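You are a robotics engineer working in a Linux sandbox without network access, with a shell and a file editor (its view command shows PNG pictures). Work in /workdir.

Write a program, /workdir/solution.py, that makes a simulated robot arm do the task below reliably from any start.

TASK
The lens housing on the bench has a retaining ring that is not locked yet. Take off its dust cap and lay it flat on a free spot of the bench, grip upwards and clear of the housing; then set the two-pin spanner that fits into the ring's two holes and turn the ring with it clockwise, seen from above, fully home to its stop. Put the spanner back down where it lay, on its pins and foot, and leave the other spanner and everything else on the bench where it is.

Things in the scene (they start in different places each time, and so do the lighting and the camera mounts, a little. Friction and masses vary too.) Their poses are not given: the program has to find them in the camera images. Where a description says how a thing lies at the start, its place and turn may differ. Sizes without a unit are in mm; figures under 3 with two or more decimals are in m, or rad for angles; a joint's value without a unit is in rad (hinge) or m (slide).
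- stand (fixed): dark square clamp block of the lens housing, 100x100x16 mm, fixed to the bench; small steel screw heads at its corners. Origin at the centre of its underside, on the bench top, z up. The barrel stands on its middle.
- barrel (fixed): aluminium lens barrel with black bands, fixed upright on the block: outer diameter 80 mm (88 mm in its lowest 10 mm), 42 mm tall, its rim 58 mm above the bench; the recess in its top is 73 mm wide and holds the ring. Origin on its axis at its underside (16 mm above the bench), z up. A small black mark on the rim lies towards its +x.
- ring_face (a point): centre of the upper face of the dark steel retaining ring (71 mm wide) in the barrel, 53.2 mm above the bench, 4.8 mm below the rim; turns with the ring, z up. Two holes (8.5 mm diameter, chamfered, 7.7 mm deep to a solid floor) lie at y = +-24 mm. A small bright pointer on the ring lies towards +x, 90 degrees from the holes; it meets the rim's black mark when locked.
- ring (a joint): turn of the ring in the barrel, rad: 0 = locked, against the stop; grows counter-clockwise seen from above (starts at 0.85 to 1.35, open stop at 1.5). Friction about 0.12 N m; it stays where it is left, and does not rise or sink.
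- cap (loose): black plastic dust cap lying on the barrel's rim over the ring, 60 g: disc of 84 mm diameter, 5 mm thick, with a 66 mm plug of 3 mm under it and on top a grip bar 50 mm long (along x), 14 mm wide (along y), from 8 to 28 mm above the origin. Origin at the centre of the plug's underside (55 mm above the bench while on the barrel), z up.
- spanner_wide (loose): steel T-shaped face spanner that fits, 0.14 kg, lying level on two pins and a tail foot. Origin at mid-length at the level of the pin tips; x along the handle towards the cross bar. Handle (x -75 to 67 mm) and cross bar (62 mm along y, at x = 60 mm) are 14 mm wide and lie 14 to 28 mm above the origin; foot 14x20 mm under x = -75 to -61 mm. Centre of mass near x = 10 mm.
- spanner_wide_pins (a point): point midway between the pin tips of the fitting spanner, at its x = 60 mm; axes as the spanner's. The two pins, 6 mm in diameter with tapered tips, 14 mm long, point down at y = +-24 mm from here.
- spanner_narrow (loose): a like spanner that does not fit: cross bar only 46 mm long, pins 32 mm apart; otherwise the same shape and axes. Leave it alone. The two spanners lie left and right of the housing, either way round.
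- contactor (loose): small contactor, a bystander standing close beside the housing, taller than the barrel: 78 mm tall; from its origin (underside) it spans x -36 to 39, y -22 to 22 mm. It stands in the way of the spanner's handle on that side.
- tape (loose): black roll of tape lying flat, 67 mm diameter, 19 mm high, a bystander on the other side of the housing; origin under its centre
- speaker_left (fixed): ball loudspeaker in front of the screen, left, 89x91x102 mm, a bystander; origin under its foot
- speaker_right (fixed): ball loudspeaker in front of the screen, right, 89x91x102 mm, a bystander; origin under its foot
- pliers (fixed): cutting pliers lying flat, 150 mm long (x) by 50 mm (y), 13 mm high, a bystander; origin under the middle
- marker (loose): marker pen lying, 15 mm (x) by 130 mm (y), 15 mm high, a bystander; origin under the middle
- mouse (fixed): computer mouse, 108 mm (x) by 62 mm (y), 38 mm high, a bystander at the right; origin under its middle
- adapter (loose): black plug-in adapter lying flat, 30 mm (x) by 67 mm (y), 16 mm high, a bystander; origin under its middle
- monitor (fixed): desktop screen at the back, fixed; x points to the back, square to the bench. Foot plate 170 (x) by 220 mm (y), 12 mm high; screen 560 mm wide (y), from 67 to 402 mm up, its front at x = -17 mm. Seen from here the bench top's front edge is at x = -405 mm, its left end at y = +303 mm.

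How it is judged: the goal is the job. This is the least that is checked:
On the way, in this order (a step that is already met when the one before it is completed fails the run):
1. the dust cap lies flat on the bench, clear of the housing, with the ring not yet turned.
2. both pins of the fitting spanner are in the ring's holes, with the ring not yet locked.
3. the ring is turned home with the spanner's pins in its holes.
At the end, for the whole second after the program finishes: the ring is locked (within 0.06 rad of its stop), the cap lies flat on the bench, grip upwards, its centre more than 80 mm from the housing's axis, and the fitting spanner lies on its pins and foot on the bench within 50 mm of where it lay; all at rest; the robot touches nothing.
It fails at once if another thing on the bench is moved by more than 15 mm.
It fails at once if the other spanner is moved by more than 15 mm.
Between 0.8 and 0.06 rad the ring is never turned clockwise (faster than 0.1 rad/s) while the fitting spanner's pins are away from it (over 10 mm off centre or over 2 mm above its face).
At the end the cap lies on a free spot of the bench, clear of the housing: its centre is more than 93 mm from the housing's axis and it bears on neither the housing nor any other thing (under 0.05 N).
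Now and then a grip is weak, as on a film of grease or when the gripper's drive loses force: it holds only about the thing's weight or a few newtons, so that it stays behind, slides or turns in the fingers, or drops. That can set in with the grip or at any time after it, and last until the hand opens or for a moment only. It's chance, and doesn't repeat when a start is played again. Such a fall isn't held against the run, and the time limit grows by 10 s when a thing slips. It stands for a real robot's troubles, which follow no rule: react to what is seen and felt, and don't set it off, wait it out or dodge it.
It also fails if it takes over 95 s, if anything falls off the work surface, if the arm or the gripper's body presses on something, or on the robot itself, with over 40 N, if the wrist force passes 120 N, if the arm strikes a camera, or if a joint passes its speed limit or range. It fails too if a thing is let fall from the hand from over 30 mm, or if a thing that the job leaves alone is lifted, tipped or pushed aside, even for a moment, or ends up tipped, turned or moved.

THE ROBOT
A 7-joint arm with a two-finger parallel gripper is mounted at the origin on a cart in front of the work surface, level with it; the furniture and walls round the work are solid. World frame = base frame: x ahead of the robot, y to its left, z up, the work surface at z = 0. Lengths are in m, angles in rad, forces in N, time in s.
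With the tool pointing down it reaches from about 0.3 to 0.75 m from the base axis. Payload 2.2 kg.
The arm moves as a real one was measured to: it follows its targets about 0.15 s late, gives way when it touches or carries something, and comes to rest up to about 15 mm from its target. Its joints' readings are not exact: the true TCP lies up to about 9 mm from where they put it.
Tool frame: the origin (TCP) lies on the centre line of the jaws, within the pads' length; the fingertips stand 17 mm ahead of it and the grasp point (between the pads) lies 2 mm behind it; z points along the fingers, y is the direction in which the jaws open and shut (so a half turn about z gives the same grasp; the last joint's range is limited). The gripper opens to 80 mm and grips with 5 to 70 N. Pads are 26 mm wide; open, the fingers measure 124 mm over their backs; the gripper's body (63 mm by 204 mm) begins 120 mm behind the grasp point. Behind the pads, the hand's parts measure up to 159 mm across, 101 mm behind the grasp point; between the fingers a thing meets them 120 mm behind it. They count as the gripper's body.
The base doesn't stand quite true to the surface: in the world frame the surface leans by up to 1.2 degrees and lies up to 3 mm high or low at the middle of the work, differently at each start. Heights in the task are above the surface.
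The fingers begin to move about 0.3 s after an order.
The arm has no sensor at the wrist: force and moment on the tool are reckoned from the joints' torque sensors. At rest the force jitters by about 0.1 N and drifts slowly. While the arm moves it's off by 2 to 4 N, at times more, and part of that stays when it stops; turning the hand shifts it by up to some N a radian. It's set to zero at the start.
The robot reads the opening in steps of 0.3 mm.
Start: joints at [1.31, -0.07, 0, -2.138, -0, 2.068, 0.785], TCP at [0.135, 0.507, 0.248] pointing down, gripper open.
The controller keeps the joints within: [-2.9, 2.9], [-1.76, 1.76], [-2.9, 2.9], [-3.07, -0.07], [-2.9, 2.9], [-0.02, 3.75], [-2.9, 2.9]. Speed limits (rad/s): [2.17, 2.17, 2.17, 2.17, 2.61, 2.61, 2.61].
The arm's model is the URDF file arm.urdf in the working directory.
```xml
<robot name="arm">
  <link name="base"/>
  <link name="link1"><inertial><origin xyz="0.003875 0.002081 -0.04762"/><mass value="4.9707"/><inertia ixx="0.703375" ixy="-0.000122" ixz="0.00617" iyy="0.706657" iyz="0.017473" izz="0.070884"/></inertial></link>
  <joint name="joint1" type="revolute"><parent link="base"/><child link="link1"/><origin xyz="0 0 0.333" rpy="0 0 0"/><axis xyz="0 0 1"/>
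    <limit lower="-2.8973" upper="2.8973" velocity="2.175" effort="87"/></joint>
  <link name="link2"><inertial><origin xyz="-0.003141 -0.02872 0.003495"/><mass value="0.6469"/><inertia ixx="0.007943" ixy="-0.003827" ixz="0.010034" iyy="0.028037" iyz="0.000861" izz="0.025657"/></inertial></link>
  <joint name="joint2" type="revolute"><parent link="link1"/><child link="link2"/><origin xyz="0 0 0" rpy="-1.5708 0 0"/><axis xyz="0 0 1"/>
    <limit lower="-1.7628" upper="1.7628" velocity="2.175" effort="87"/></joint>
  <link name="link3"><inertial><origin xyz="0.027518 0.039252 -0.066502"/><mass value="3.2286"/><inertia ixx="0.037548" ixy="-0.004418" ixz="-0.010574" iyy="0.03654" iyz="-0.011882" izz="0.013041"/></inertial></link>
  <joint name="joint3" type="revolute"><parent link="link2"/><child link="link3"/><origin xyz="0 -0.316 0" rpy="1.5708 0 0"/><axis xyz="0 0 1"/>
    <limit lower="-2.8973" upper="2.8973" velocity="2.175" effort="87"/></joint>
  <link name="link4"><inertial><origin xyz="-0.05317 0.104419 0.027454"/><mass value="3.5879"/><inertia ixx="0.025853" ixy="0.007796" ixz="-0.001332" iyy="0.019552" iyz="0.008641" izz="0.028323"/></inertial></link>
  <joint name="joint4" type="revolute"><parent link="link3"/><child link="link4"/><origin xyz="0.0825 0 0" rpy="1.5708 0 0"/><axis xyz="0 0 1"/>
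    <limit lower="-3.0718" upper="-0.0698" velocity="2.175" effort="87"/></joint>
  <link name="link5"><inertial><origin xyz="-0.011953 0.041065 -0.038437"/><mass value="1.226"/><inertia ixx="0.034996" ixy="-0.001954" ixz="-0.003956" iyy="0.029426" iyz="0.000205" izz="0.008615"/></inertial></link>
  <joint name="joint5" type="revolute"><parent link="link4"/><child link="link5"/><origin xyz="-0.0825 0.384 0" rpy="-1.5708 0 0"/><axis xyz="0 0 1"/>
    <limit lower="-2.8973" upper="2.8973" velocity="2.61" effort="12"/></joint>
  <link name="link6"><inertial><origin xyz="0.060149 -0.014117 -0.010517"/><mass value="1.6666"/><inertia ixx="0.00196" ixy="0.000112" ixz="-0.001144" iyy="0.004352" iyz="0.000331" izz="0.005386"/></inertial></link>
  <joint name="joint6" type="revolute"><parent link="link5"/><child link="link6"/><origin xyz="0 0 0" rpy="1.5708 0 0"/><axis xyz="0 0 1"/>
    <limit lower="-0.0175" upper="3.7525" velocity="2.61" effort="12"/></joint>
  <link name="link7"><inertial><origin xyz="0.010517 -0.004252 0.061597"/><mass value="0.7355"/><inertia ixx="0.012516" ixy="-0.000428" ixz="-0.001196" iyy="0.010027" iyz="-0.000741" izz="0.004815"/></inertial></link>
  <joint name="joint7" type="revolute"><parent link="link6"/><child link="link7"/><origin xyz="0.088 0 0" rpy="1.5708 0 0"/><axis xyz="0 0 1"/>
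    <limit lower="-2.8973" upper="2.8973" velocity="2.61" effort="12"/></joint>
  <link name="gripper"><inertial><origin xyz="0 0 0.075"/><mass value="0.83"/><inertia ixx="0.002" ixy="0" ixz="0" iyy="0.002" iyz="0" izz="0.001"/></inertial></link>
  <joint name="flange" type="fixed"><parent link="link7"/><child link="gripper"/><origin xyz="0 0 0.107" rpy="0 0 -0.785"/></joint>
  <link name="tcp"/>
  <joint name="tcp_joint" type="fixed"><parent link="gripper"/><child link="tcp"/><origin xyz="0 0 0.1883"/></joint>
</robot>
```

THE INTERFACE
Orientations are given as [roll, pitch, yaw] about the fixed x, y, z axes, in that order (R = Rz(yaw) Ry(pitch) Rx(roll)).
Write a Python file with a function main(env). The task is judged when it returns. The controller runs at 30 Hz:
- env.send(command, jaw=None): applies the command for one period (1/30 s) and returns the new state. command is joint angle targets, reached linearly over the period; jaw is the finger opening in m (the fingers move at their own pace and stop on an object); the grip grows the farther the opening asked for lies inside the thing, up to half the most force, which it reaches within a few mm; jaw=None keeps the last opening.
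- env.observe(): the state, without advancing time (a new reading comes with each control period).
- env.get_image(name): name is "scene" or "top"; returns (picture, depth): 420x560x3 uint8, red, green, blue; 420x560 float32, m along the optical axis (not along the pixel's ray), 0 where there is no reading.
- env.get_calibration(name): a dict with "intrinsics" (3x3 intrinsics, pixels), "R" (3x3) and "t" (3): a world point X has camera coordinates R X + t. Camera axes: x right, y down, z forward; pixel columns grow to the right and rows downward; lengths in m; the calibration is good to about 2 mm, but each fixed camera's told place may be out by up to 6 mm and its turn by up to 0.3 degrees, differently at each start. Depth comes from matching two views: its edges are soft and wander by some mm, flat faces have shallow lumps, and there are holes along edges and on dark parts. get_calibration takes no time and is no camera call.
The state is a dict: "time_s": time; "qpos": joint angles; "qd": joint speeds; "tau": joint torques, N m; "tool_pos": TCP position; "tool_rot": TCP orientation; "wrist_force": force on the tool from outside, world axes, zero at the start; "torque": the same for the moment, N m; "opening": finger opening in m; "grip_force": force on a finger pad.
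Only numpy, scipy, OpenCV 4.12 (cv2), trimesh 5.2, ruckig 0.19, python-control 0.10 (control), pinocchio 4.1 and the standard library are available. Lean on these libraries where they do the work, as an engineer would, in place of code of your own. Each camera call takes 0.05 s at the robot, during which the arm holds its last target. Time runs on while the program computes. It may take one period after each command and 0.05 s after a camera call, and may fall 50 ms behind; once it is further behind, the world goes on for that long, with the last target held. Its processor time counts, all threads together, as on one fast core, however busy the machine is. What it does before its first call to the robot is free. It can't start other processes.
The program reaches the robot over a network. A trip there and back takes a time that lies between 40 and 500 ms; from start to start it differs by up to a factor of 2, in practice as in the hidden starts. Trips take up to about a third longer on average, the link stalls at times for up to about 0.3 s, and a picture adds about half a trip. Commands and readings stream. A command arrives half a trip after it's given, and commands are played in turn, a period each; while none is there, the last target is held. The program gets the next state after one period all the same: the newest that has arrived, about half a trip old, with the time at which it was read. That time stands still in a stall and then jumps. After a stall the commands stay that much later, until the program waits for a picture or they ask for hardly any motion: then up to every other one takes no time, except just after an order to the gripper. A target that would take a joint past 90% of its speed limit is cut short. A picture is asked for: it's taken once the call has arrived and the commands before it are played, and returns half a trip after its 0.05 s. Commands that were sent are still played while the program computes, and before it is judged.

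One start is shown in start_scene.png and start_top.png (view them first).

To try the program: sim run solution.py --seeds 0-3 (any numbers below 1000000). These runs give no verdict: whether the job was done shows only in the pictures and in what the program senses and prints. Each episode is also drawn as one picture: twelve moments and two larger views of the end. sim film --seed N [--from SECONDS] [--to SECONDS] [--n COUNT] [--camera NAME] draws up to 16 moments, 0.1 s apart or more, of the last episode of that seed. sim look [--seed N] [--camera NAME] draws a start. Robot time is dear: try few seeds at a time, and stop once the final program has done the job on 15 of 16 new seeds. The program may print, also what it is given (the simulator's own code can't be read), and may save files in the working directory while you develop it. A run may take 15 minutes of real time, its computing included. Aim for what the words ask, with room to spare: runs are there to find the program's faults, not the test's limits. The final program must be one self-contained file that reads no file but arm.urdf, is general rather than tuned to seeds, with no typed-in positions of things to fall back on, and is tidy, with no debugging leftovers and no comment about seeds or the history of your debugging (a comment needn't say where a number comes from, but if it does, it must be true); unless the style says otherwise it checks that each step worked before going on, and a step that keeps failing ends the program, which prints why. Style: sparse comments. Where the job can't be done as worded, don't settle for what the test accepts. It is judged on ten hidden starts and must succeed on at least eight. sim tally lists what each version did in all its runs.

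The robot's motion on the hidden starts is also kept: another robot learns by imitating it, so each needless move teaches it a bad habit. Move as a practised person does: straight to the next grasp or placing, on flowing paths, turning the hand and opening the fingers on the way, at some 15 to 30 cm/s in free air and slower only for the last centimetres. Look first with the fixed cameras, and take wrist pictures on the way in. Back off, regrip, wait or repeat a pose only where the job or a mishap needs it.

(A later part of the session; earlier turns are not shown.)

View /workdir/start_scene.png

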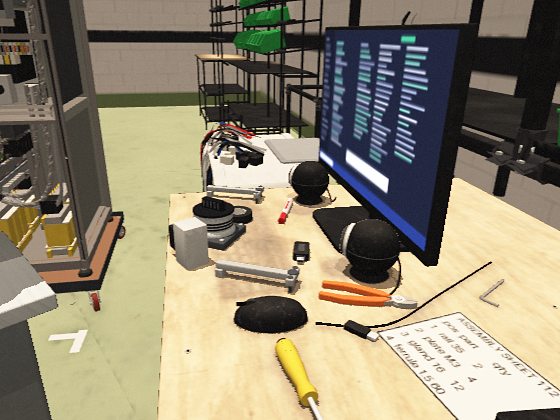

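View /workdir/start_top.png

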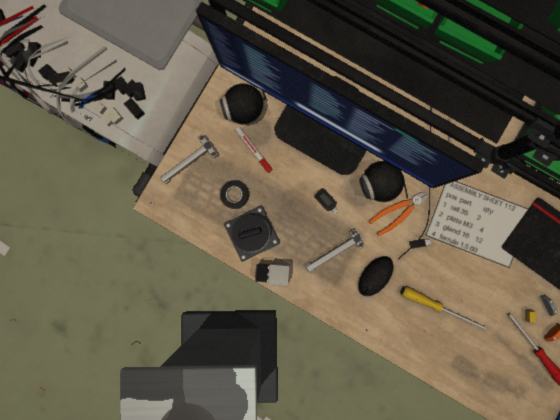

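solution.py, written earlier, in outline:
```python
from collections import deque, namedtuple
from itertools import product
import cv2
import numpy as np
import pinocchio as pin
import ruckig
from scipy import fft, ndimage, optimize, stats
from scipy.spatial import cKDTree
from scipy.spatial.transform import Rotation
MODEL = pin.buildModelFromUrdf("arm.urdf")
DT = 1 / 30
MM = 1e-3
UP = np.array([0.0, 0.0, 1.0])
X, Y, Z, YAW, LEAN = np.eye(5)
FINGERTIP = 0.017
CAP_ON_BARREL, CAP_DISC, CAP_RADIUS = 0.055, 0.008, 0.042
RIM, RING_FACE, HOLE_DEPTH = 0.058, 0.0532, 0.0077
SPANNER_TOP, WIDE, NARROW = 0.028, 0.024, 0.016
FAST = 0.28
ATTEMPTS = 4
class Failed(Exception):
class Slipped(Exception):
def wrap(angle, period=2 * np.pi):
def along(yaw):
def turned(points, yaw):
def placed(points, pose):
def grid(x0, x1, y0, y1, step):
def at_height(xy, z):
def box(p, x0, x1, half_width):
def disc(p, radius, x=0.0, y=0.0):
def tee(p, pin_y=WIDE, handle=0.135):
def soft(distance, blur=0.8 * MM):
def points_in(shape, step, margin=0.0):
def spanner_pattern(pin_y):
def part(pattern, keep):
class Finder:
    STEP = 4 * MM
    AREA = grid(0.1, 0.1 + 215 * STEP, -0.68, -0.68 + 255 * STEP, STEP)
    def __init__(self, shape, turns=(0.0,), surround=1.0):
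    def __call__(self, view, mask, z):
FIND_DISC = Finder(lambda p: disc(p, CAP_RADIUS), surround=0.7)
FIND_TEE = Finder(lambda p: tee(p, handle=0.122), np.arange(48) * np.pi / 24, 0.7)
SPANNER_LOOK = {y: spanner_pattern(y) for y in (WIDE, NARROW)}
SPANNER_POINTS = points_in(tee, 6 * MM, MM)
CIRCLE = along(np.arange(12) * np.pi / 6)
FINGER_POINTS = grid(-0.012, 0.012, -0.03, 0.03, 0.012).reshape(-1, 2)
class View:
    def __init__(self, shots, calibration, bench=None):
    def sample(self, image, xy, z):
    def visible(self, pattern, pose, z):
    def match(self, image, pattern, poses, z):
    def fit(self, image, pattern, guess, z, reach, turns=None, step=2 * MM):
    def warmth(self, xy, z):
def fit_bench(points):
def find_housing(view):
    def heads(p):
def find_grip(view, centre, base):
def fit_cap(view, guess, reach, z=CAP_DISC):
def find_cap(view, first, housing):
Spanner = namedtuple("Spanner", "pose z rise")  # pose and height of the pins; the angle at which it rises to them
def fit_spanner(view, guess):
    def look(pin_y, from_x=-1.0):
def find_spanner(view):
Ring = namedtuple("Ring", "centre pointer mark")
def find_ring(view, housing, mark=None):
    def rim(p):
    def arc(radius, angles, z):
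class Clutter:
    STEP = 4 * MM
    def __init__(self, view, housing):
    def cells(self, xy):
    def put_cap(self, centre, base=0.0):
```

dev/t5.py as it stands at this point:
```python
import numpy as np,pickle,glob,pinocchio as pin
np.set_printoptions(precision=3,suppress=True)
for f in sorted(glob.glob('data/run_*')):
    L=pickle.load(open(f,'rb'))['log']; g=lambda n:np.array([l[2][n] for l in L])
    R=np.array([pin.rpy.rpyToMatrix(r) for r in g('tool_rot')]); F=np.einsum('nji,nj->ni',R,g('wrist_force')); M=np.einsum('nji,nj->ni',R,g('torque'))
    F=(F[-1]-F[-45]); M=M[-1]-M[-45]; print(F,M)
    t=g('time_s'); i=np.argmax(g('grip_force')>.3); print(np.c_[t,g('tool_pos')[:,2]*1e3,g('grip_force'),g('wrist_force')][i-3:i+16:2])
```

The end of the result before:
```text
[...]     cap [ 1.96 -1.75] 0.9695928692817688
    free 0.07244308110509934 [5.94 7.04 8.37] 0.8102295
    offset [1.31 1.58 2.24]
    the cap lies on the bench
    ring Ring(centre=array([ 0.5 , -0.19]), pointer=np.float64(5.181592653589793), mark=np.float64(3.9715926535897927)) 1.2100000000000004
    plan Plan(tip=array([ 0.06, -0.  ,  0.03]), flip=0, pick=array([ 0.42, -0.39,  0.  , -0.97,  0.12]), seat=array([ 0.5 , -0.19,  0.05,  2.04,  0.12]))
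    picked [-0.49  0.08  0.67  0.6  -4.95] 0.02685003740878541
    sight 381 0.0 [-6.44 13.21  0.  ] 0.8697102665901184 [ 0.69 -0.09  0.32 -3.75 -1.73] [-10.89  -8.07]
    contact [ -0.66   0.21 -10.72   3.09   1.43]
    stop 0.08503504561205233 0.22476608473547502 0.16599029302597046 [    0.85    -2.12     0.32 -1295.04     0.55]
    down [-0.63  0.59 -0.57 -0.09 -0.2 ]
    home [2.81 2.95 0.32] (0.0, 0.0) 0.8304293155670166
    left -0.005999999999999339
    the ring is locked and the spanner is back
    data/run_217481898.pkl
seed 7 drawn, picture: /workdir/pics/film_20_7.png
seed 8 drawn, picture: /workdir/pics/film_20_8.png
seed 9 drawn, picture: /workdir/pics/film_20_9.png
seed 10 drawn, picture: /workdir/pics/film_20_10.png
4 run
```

```bash
cd /workdir; cat > dev/pe.py <<'E'
import sys,numpy as np, pickle, glob, matplotlib; matplotlib.use('Agg'); import matplotlib.pyplot as P
fs=sys.argv[1:]
fig,a=P.subplots(3*len(fs),1,figsize=(22,8*len(fs)))
for k,f in enumerate(fs):
    o=pickle.load(open(f,'rb')); E=[e for e in o['extra'] if e[0]=='goal']; G=np.array([e[1] for e in E]); M=np.array([e[2] for e in E]); L=o['log']
    g=lambda n:np.array([l[2][n] for l in L]); t=g('time_s'); p=g('tool_pos')
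    lag=min(range(5,16),key=lambda l:np.abs(G[:-l,:2]-M[l:,:2]).mean())
    a[3*k].plot(t[lag:],(M[lag:]-G[:-lag])[:,:3]*1e3);a[3*k].set_ylim(-10,10);a[3*k].set_title(f+' lag %d'%lag)
    a[3*k+1].plot(t,p[:,2]*1e3);a[3*k+1].plot(t,g('opening')*1e3);a[3*k+1].plot(t,g('wrist_force')[:,2]*3);a[3*k+1].set_ylim(-10,160)
    a[3*k+2].plot(t[3:],np.linalg.norm(p[3:]-p[:-3],axis=1)/np.maximum(t[3:]-t[:-3],.05));a[3*k+2].plot(t,abs(g('qd')[:,6])/10)
for x in a.ravel():x.grid()
P.tight_layout();P.savefig('dev/Z.png',dpi=85)
E
python dev/pe.py data/run_217481721.pkl data/run_217481898.pkl
cat > dev/t8.py <<'E'
import sys; sys.path[:0]=['.','dev']
from solution import *
import pickle,glob
R=[]
for f in sorted(glob.glob('data/run_*')+glob.glob('old/run_2171*')+glob.glob('old/run_2172*')):
    o=pickle.load(open(f,'rb')); v=View([i[2:] for i in o['img'][:2]],o['cal']['top'])
    for e in o['extra']:
        if e[0]!='sight': continue
        w=View([o['img'][e[1]][2:]],o['cal']['top'],v.bench); seen,z=e[2:]
        look=SPANNER_LOOK[WIDE]; look=part(look,abs(look[0][:,0]+.058)>.022)
        sh=grid(-.03,.03,-.03,.03,.001); poses=np.c_[placed(sh.reshape(-1,2),seen),np.full(61*61,seen[2])]
        sc=w.match(w.detail*(w.covered<.5),part(look,slice(None,None,2)),poses,z).reshape(61,61)
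        far=np.linalg.norm(sh,axis=-1)>.004
        print(f,sc.max().round(2),sh.reshape(-1,2)[sc.argmax()],sc[far].max().round(2))
        a=cv2.applyColorMap((np.clip(sc/sc.max(),0,1)*255).astype('u1'),cv2.COLORMAP_TURBO)
        b=np.clip(w.sample(w.colour,placed(grid(-.16,.03,-.045,.045,.0005),seen),z)[...,::-1]*1.3,0,255).astype('u1')
        R.append(np.vstack([cv2.resize(a,(181,181)),b]))
cv2.imwrite('dev/T.png',np.hstack(R))
E
python dev/t8.py
```

View /workdir/dev/Z.png

View /workdir/dev/T.png

```text
data/run_217471508.pkl 0.5 [2.77555756e-17 2.77555756e-17] 0.29
data/run_217471552.pkl 0.53 [-1.00000000e-03  2.77555756e-17] 0.5
data/run_217481721.pkl 0.61 [2.77555756e-17 2.77555756e-17] 0.33
data/run_217481898.pkl 0.39 [-1.00000000e-03  2.77555756e-17] 0.36
old/run_217171817.pkl 0.45 [-1.00000000e-03  2.77555756e-17] 0.43
old/run_217173833.pkl 0.56 [2.77555756e-17 2.77555756e-17] 0.34
old/run_217175329.pkl 0.49 [-1.00000000e-03  2.77555756e-17] 0.45
old/run_217211958.pkl 0.52 [-1.00000000e-03  2.77555756e-17] 0.5
old/run_217211958.pkl 0.56 [2.77555756e-17 2.77555756e-17] 0.27
```

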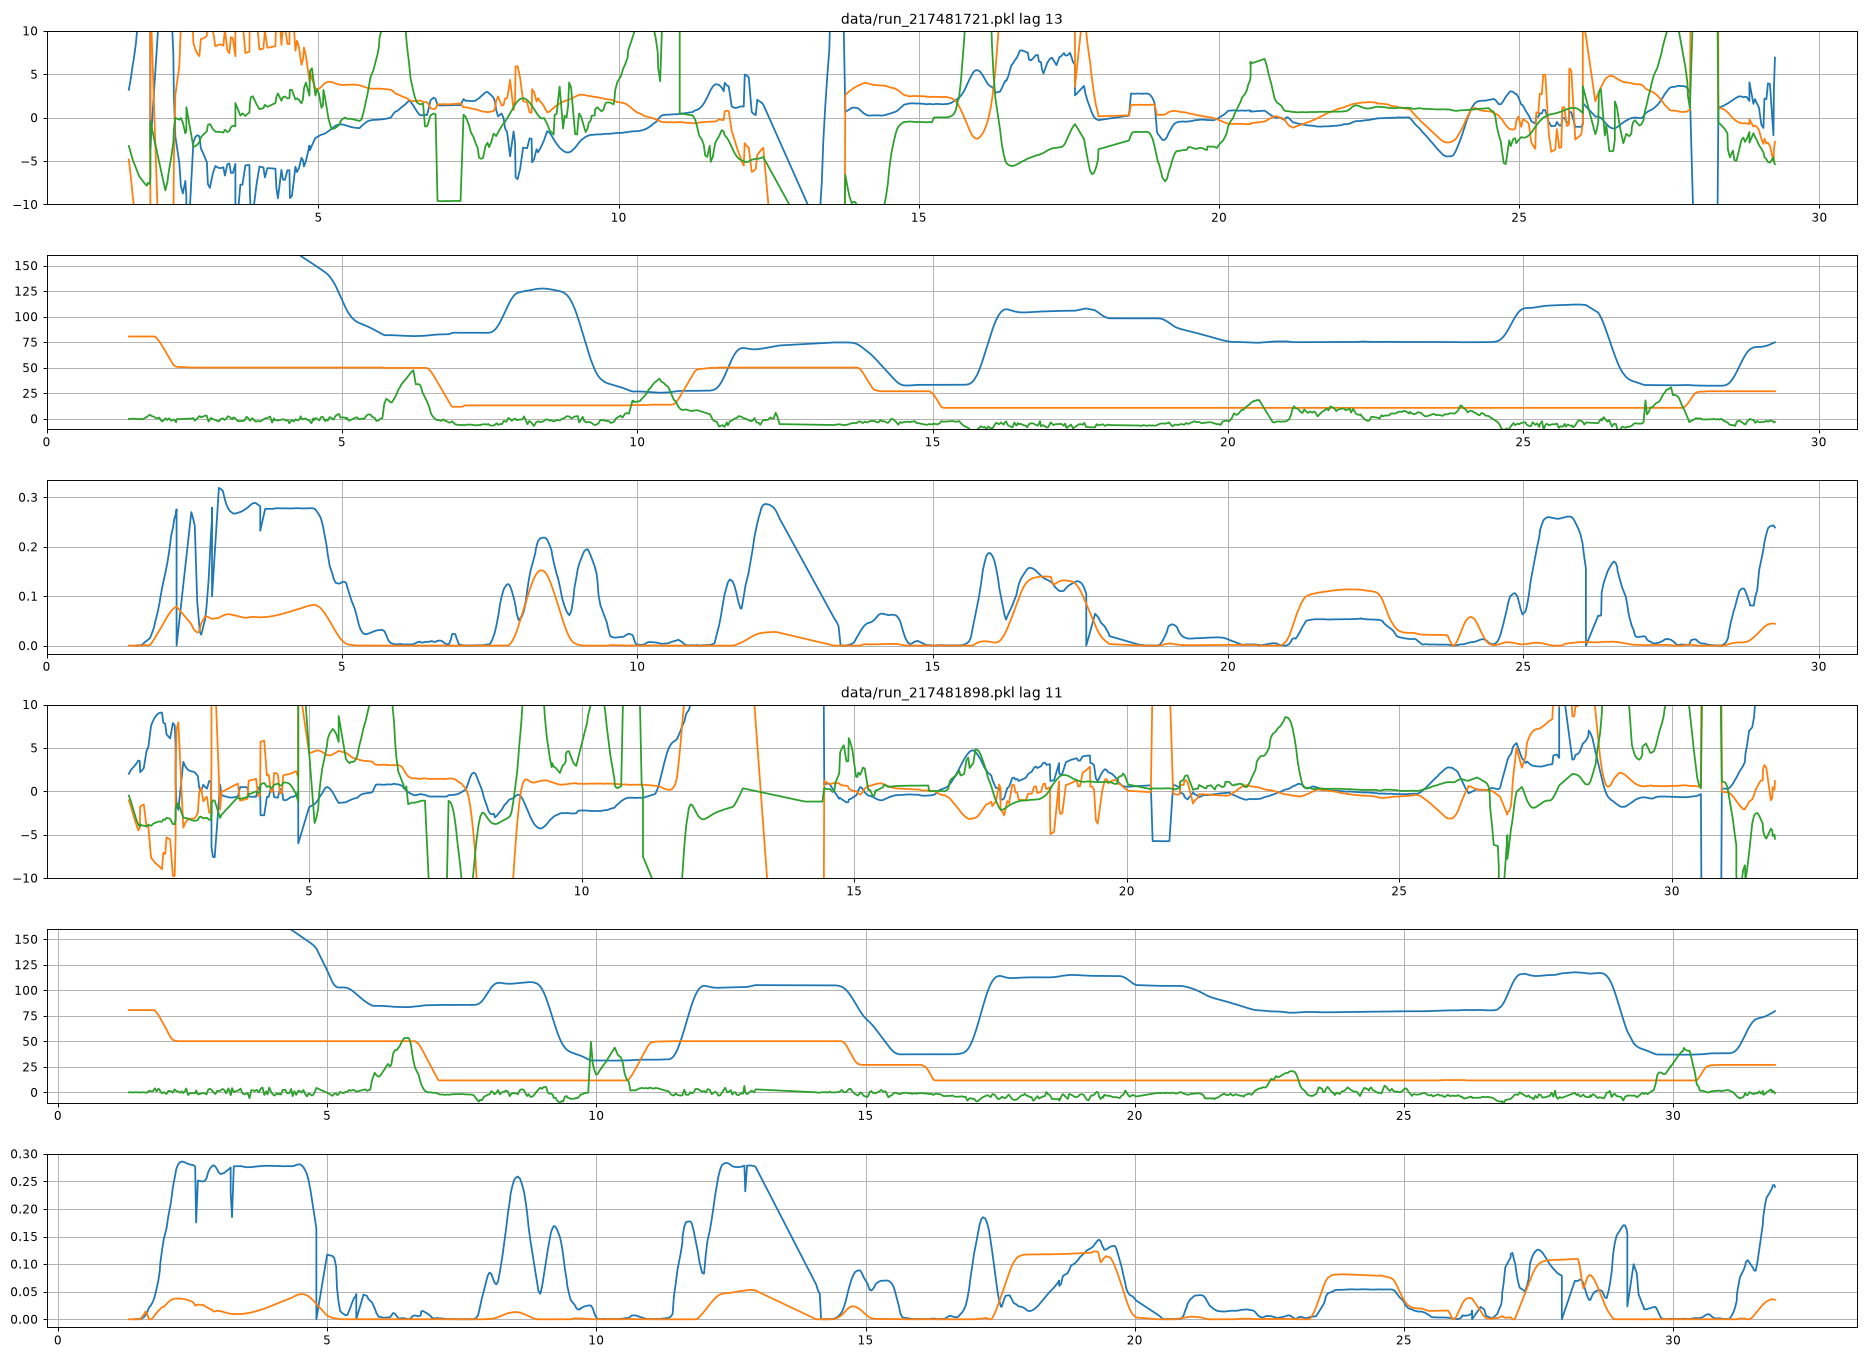

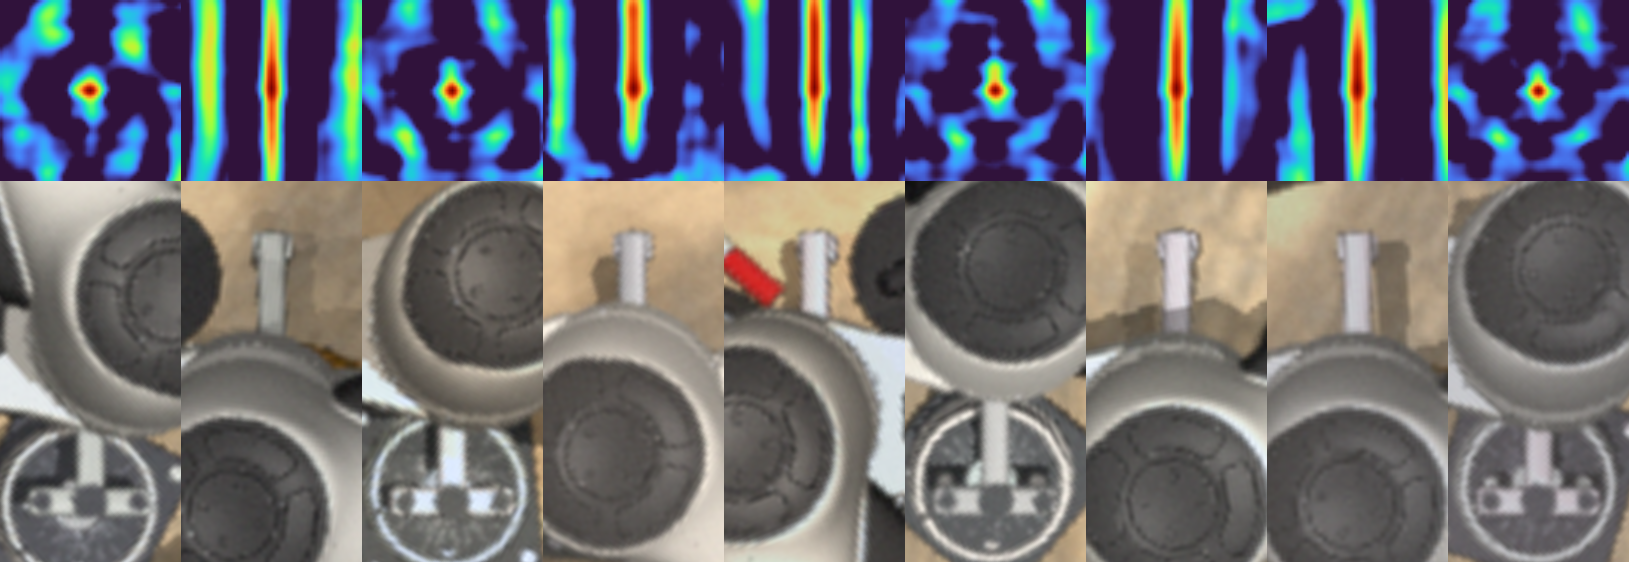

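```bash
cd /workdir; cat > dev/id4.py <<'E'
import sys; sys.path[:0]=['.']
from solution import *
import pickle,glob
np.set_printoptions(precision=2,suppress=True,linewidth=170)
d=MODEL.createData(); G=MODEL.getFrameId('gripper')
for f in sorted(glob.glob('data/run_*')+glob.glob('old/run_217*')):
    L=pickle.load(open(f,'rb'))['log']; c=np.array([l[0] for l in L]); g=lambda n:np.array([l[2][n] for l in L]); q,qd=g('qpos'),g('qd')
    J=np.array([pin.computeFrameJacobian(MODEL,d,x,G,pin.LOCAL_WORLD_ALIGNED).copy() for x in q])
    K=J.transpose(0,2,1)@Arm.HAND_STIFFNESS@J+Arm.JOINT_STIFFNESS; D=J.transpose(0,2,1)@Arm.HAND_DAMPING@J+Arm.JOINT_DAMPING
    best=None
    lag=min(range(5,14),key=lambda l:np.median(abs(np.roll(c,l,0)-q-.1*qd).sum(1)[abs(qd).max(1)>.3]))
    s=np.einsum('nij,nj->ni',K,np.roll(c,lag,0)-q)-np.einsum('nij,nj->ni',D,qd)
    ok=(abs(qd).max(1)<.12)&(abs(g('wrist_force')[:,2])<3)
    P=np.array([np.median(s[ok&(qd[:,j]>.006),j]) for j in range(7)]); N=np.array([np.median(s[ok&(qd[:,j]<-.006),j]) for j in range(7)])
    print(lag,'f',(P-N)/2,'bias',(P+N)/2)
E
python dev/id4.py 2>/dev/null
```

```text
10 f [1.67 0.81 0.58 0.4  0.73 0.87 0.28] bias [ 0.72 -1.33  0.43  0.89  0.11  0.31 -0.11]
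11 f [-237.91    0.22    0.48    0.39    0.97    0.86    0.32] bias [-237.18   -1.56    0.23    0.86    0.06    0.23   -0.09]
13 f [1.44 0.39 0.54 0.33 0.85 0.84 0.35] bias [ 0.27 -1.79 -0.27  0.64  0.08  0.29 -0.04]
12 f [0.28 1.57 0.63 1.18 0.98 0.88 0.36] bias [-0.5  -1.83  0.04  0.26  0.02  0.23 -0.05]
10 f [0.95 0.78 0.67 0.4  0.86 0.9  0.35] bias [-0.07 -1.48  0.04  0.62  0.06  0.09 -0.02]
11 f [0.84 0.59 0.7  0.29 0.91 0.81 0.32] bias [-0.14 -1.6  -0.09  1.03  0.09  0.25 -0.07]
11 f [0.84 0.96 0.4  0.38 0.96 0.83 0.36] bias [ 0.25 -2.02  0.43  0.86  0.04  0.23 -0.05]
13 f [ 0.68 -0.04  0.47  0.36  0.93  0.84  0.35] bias [ 0.09 -0.9   0.35  0.78  0.05  0.24 -0.05]
```

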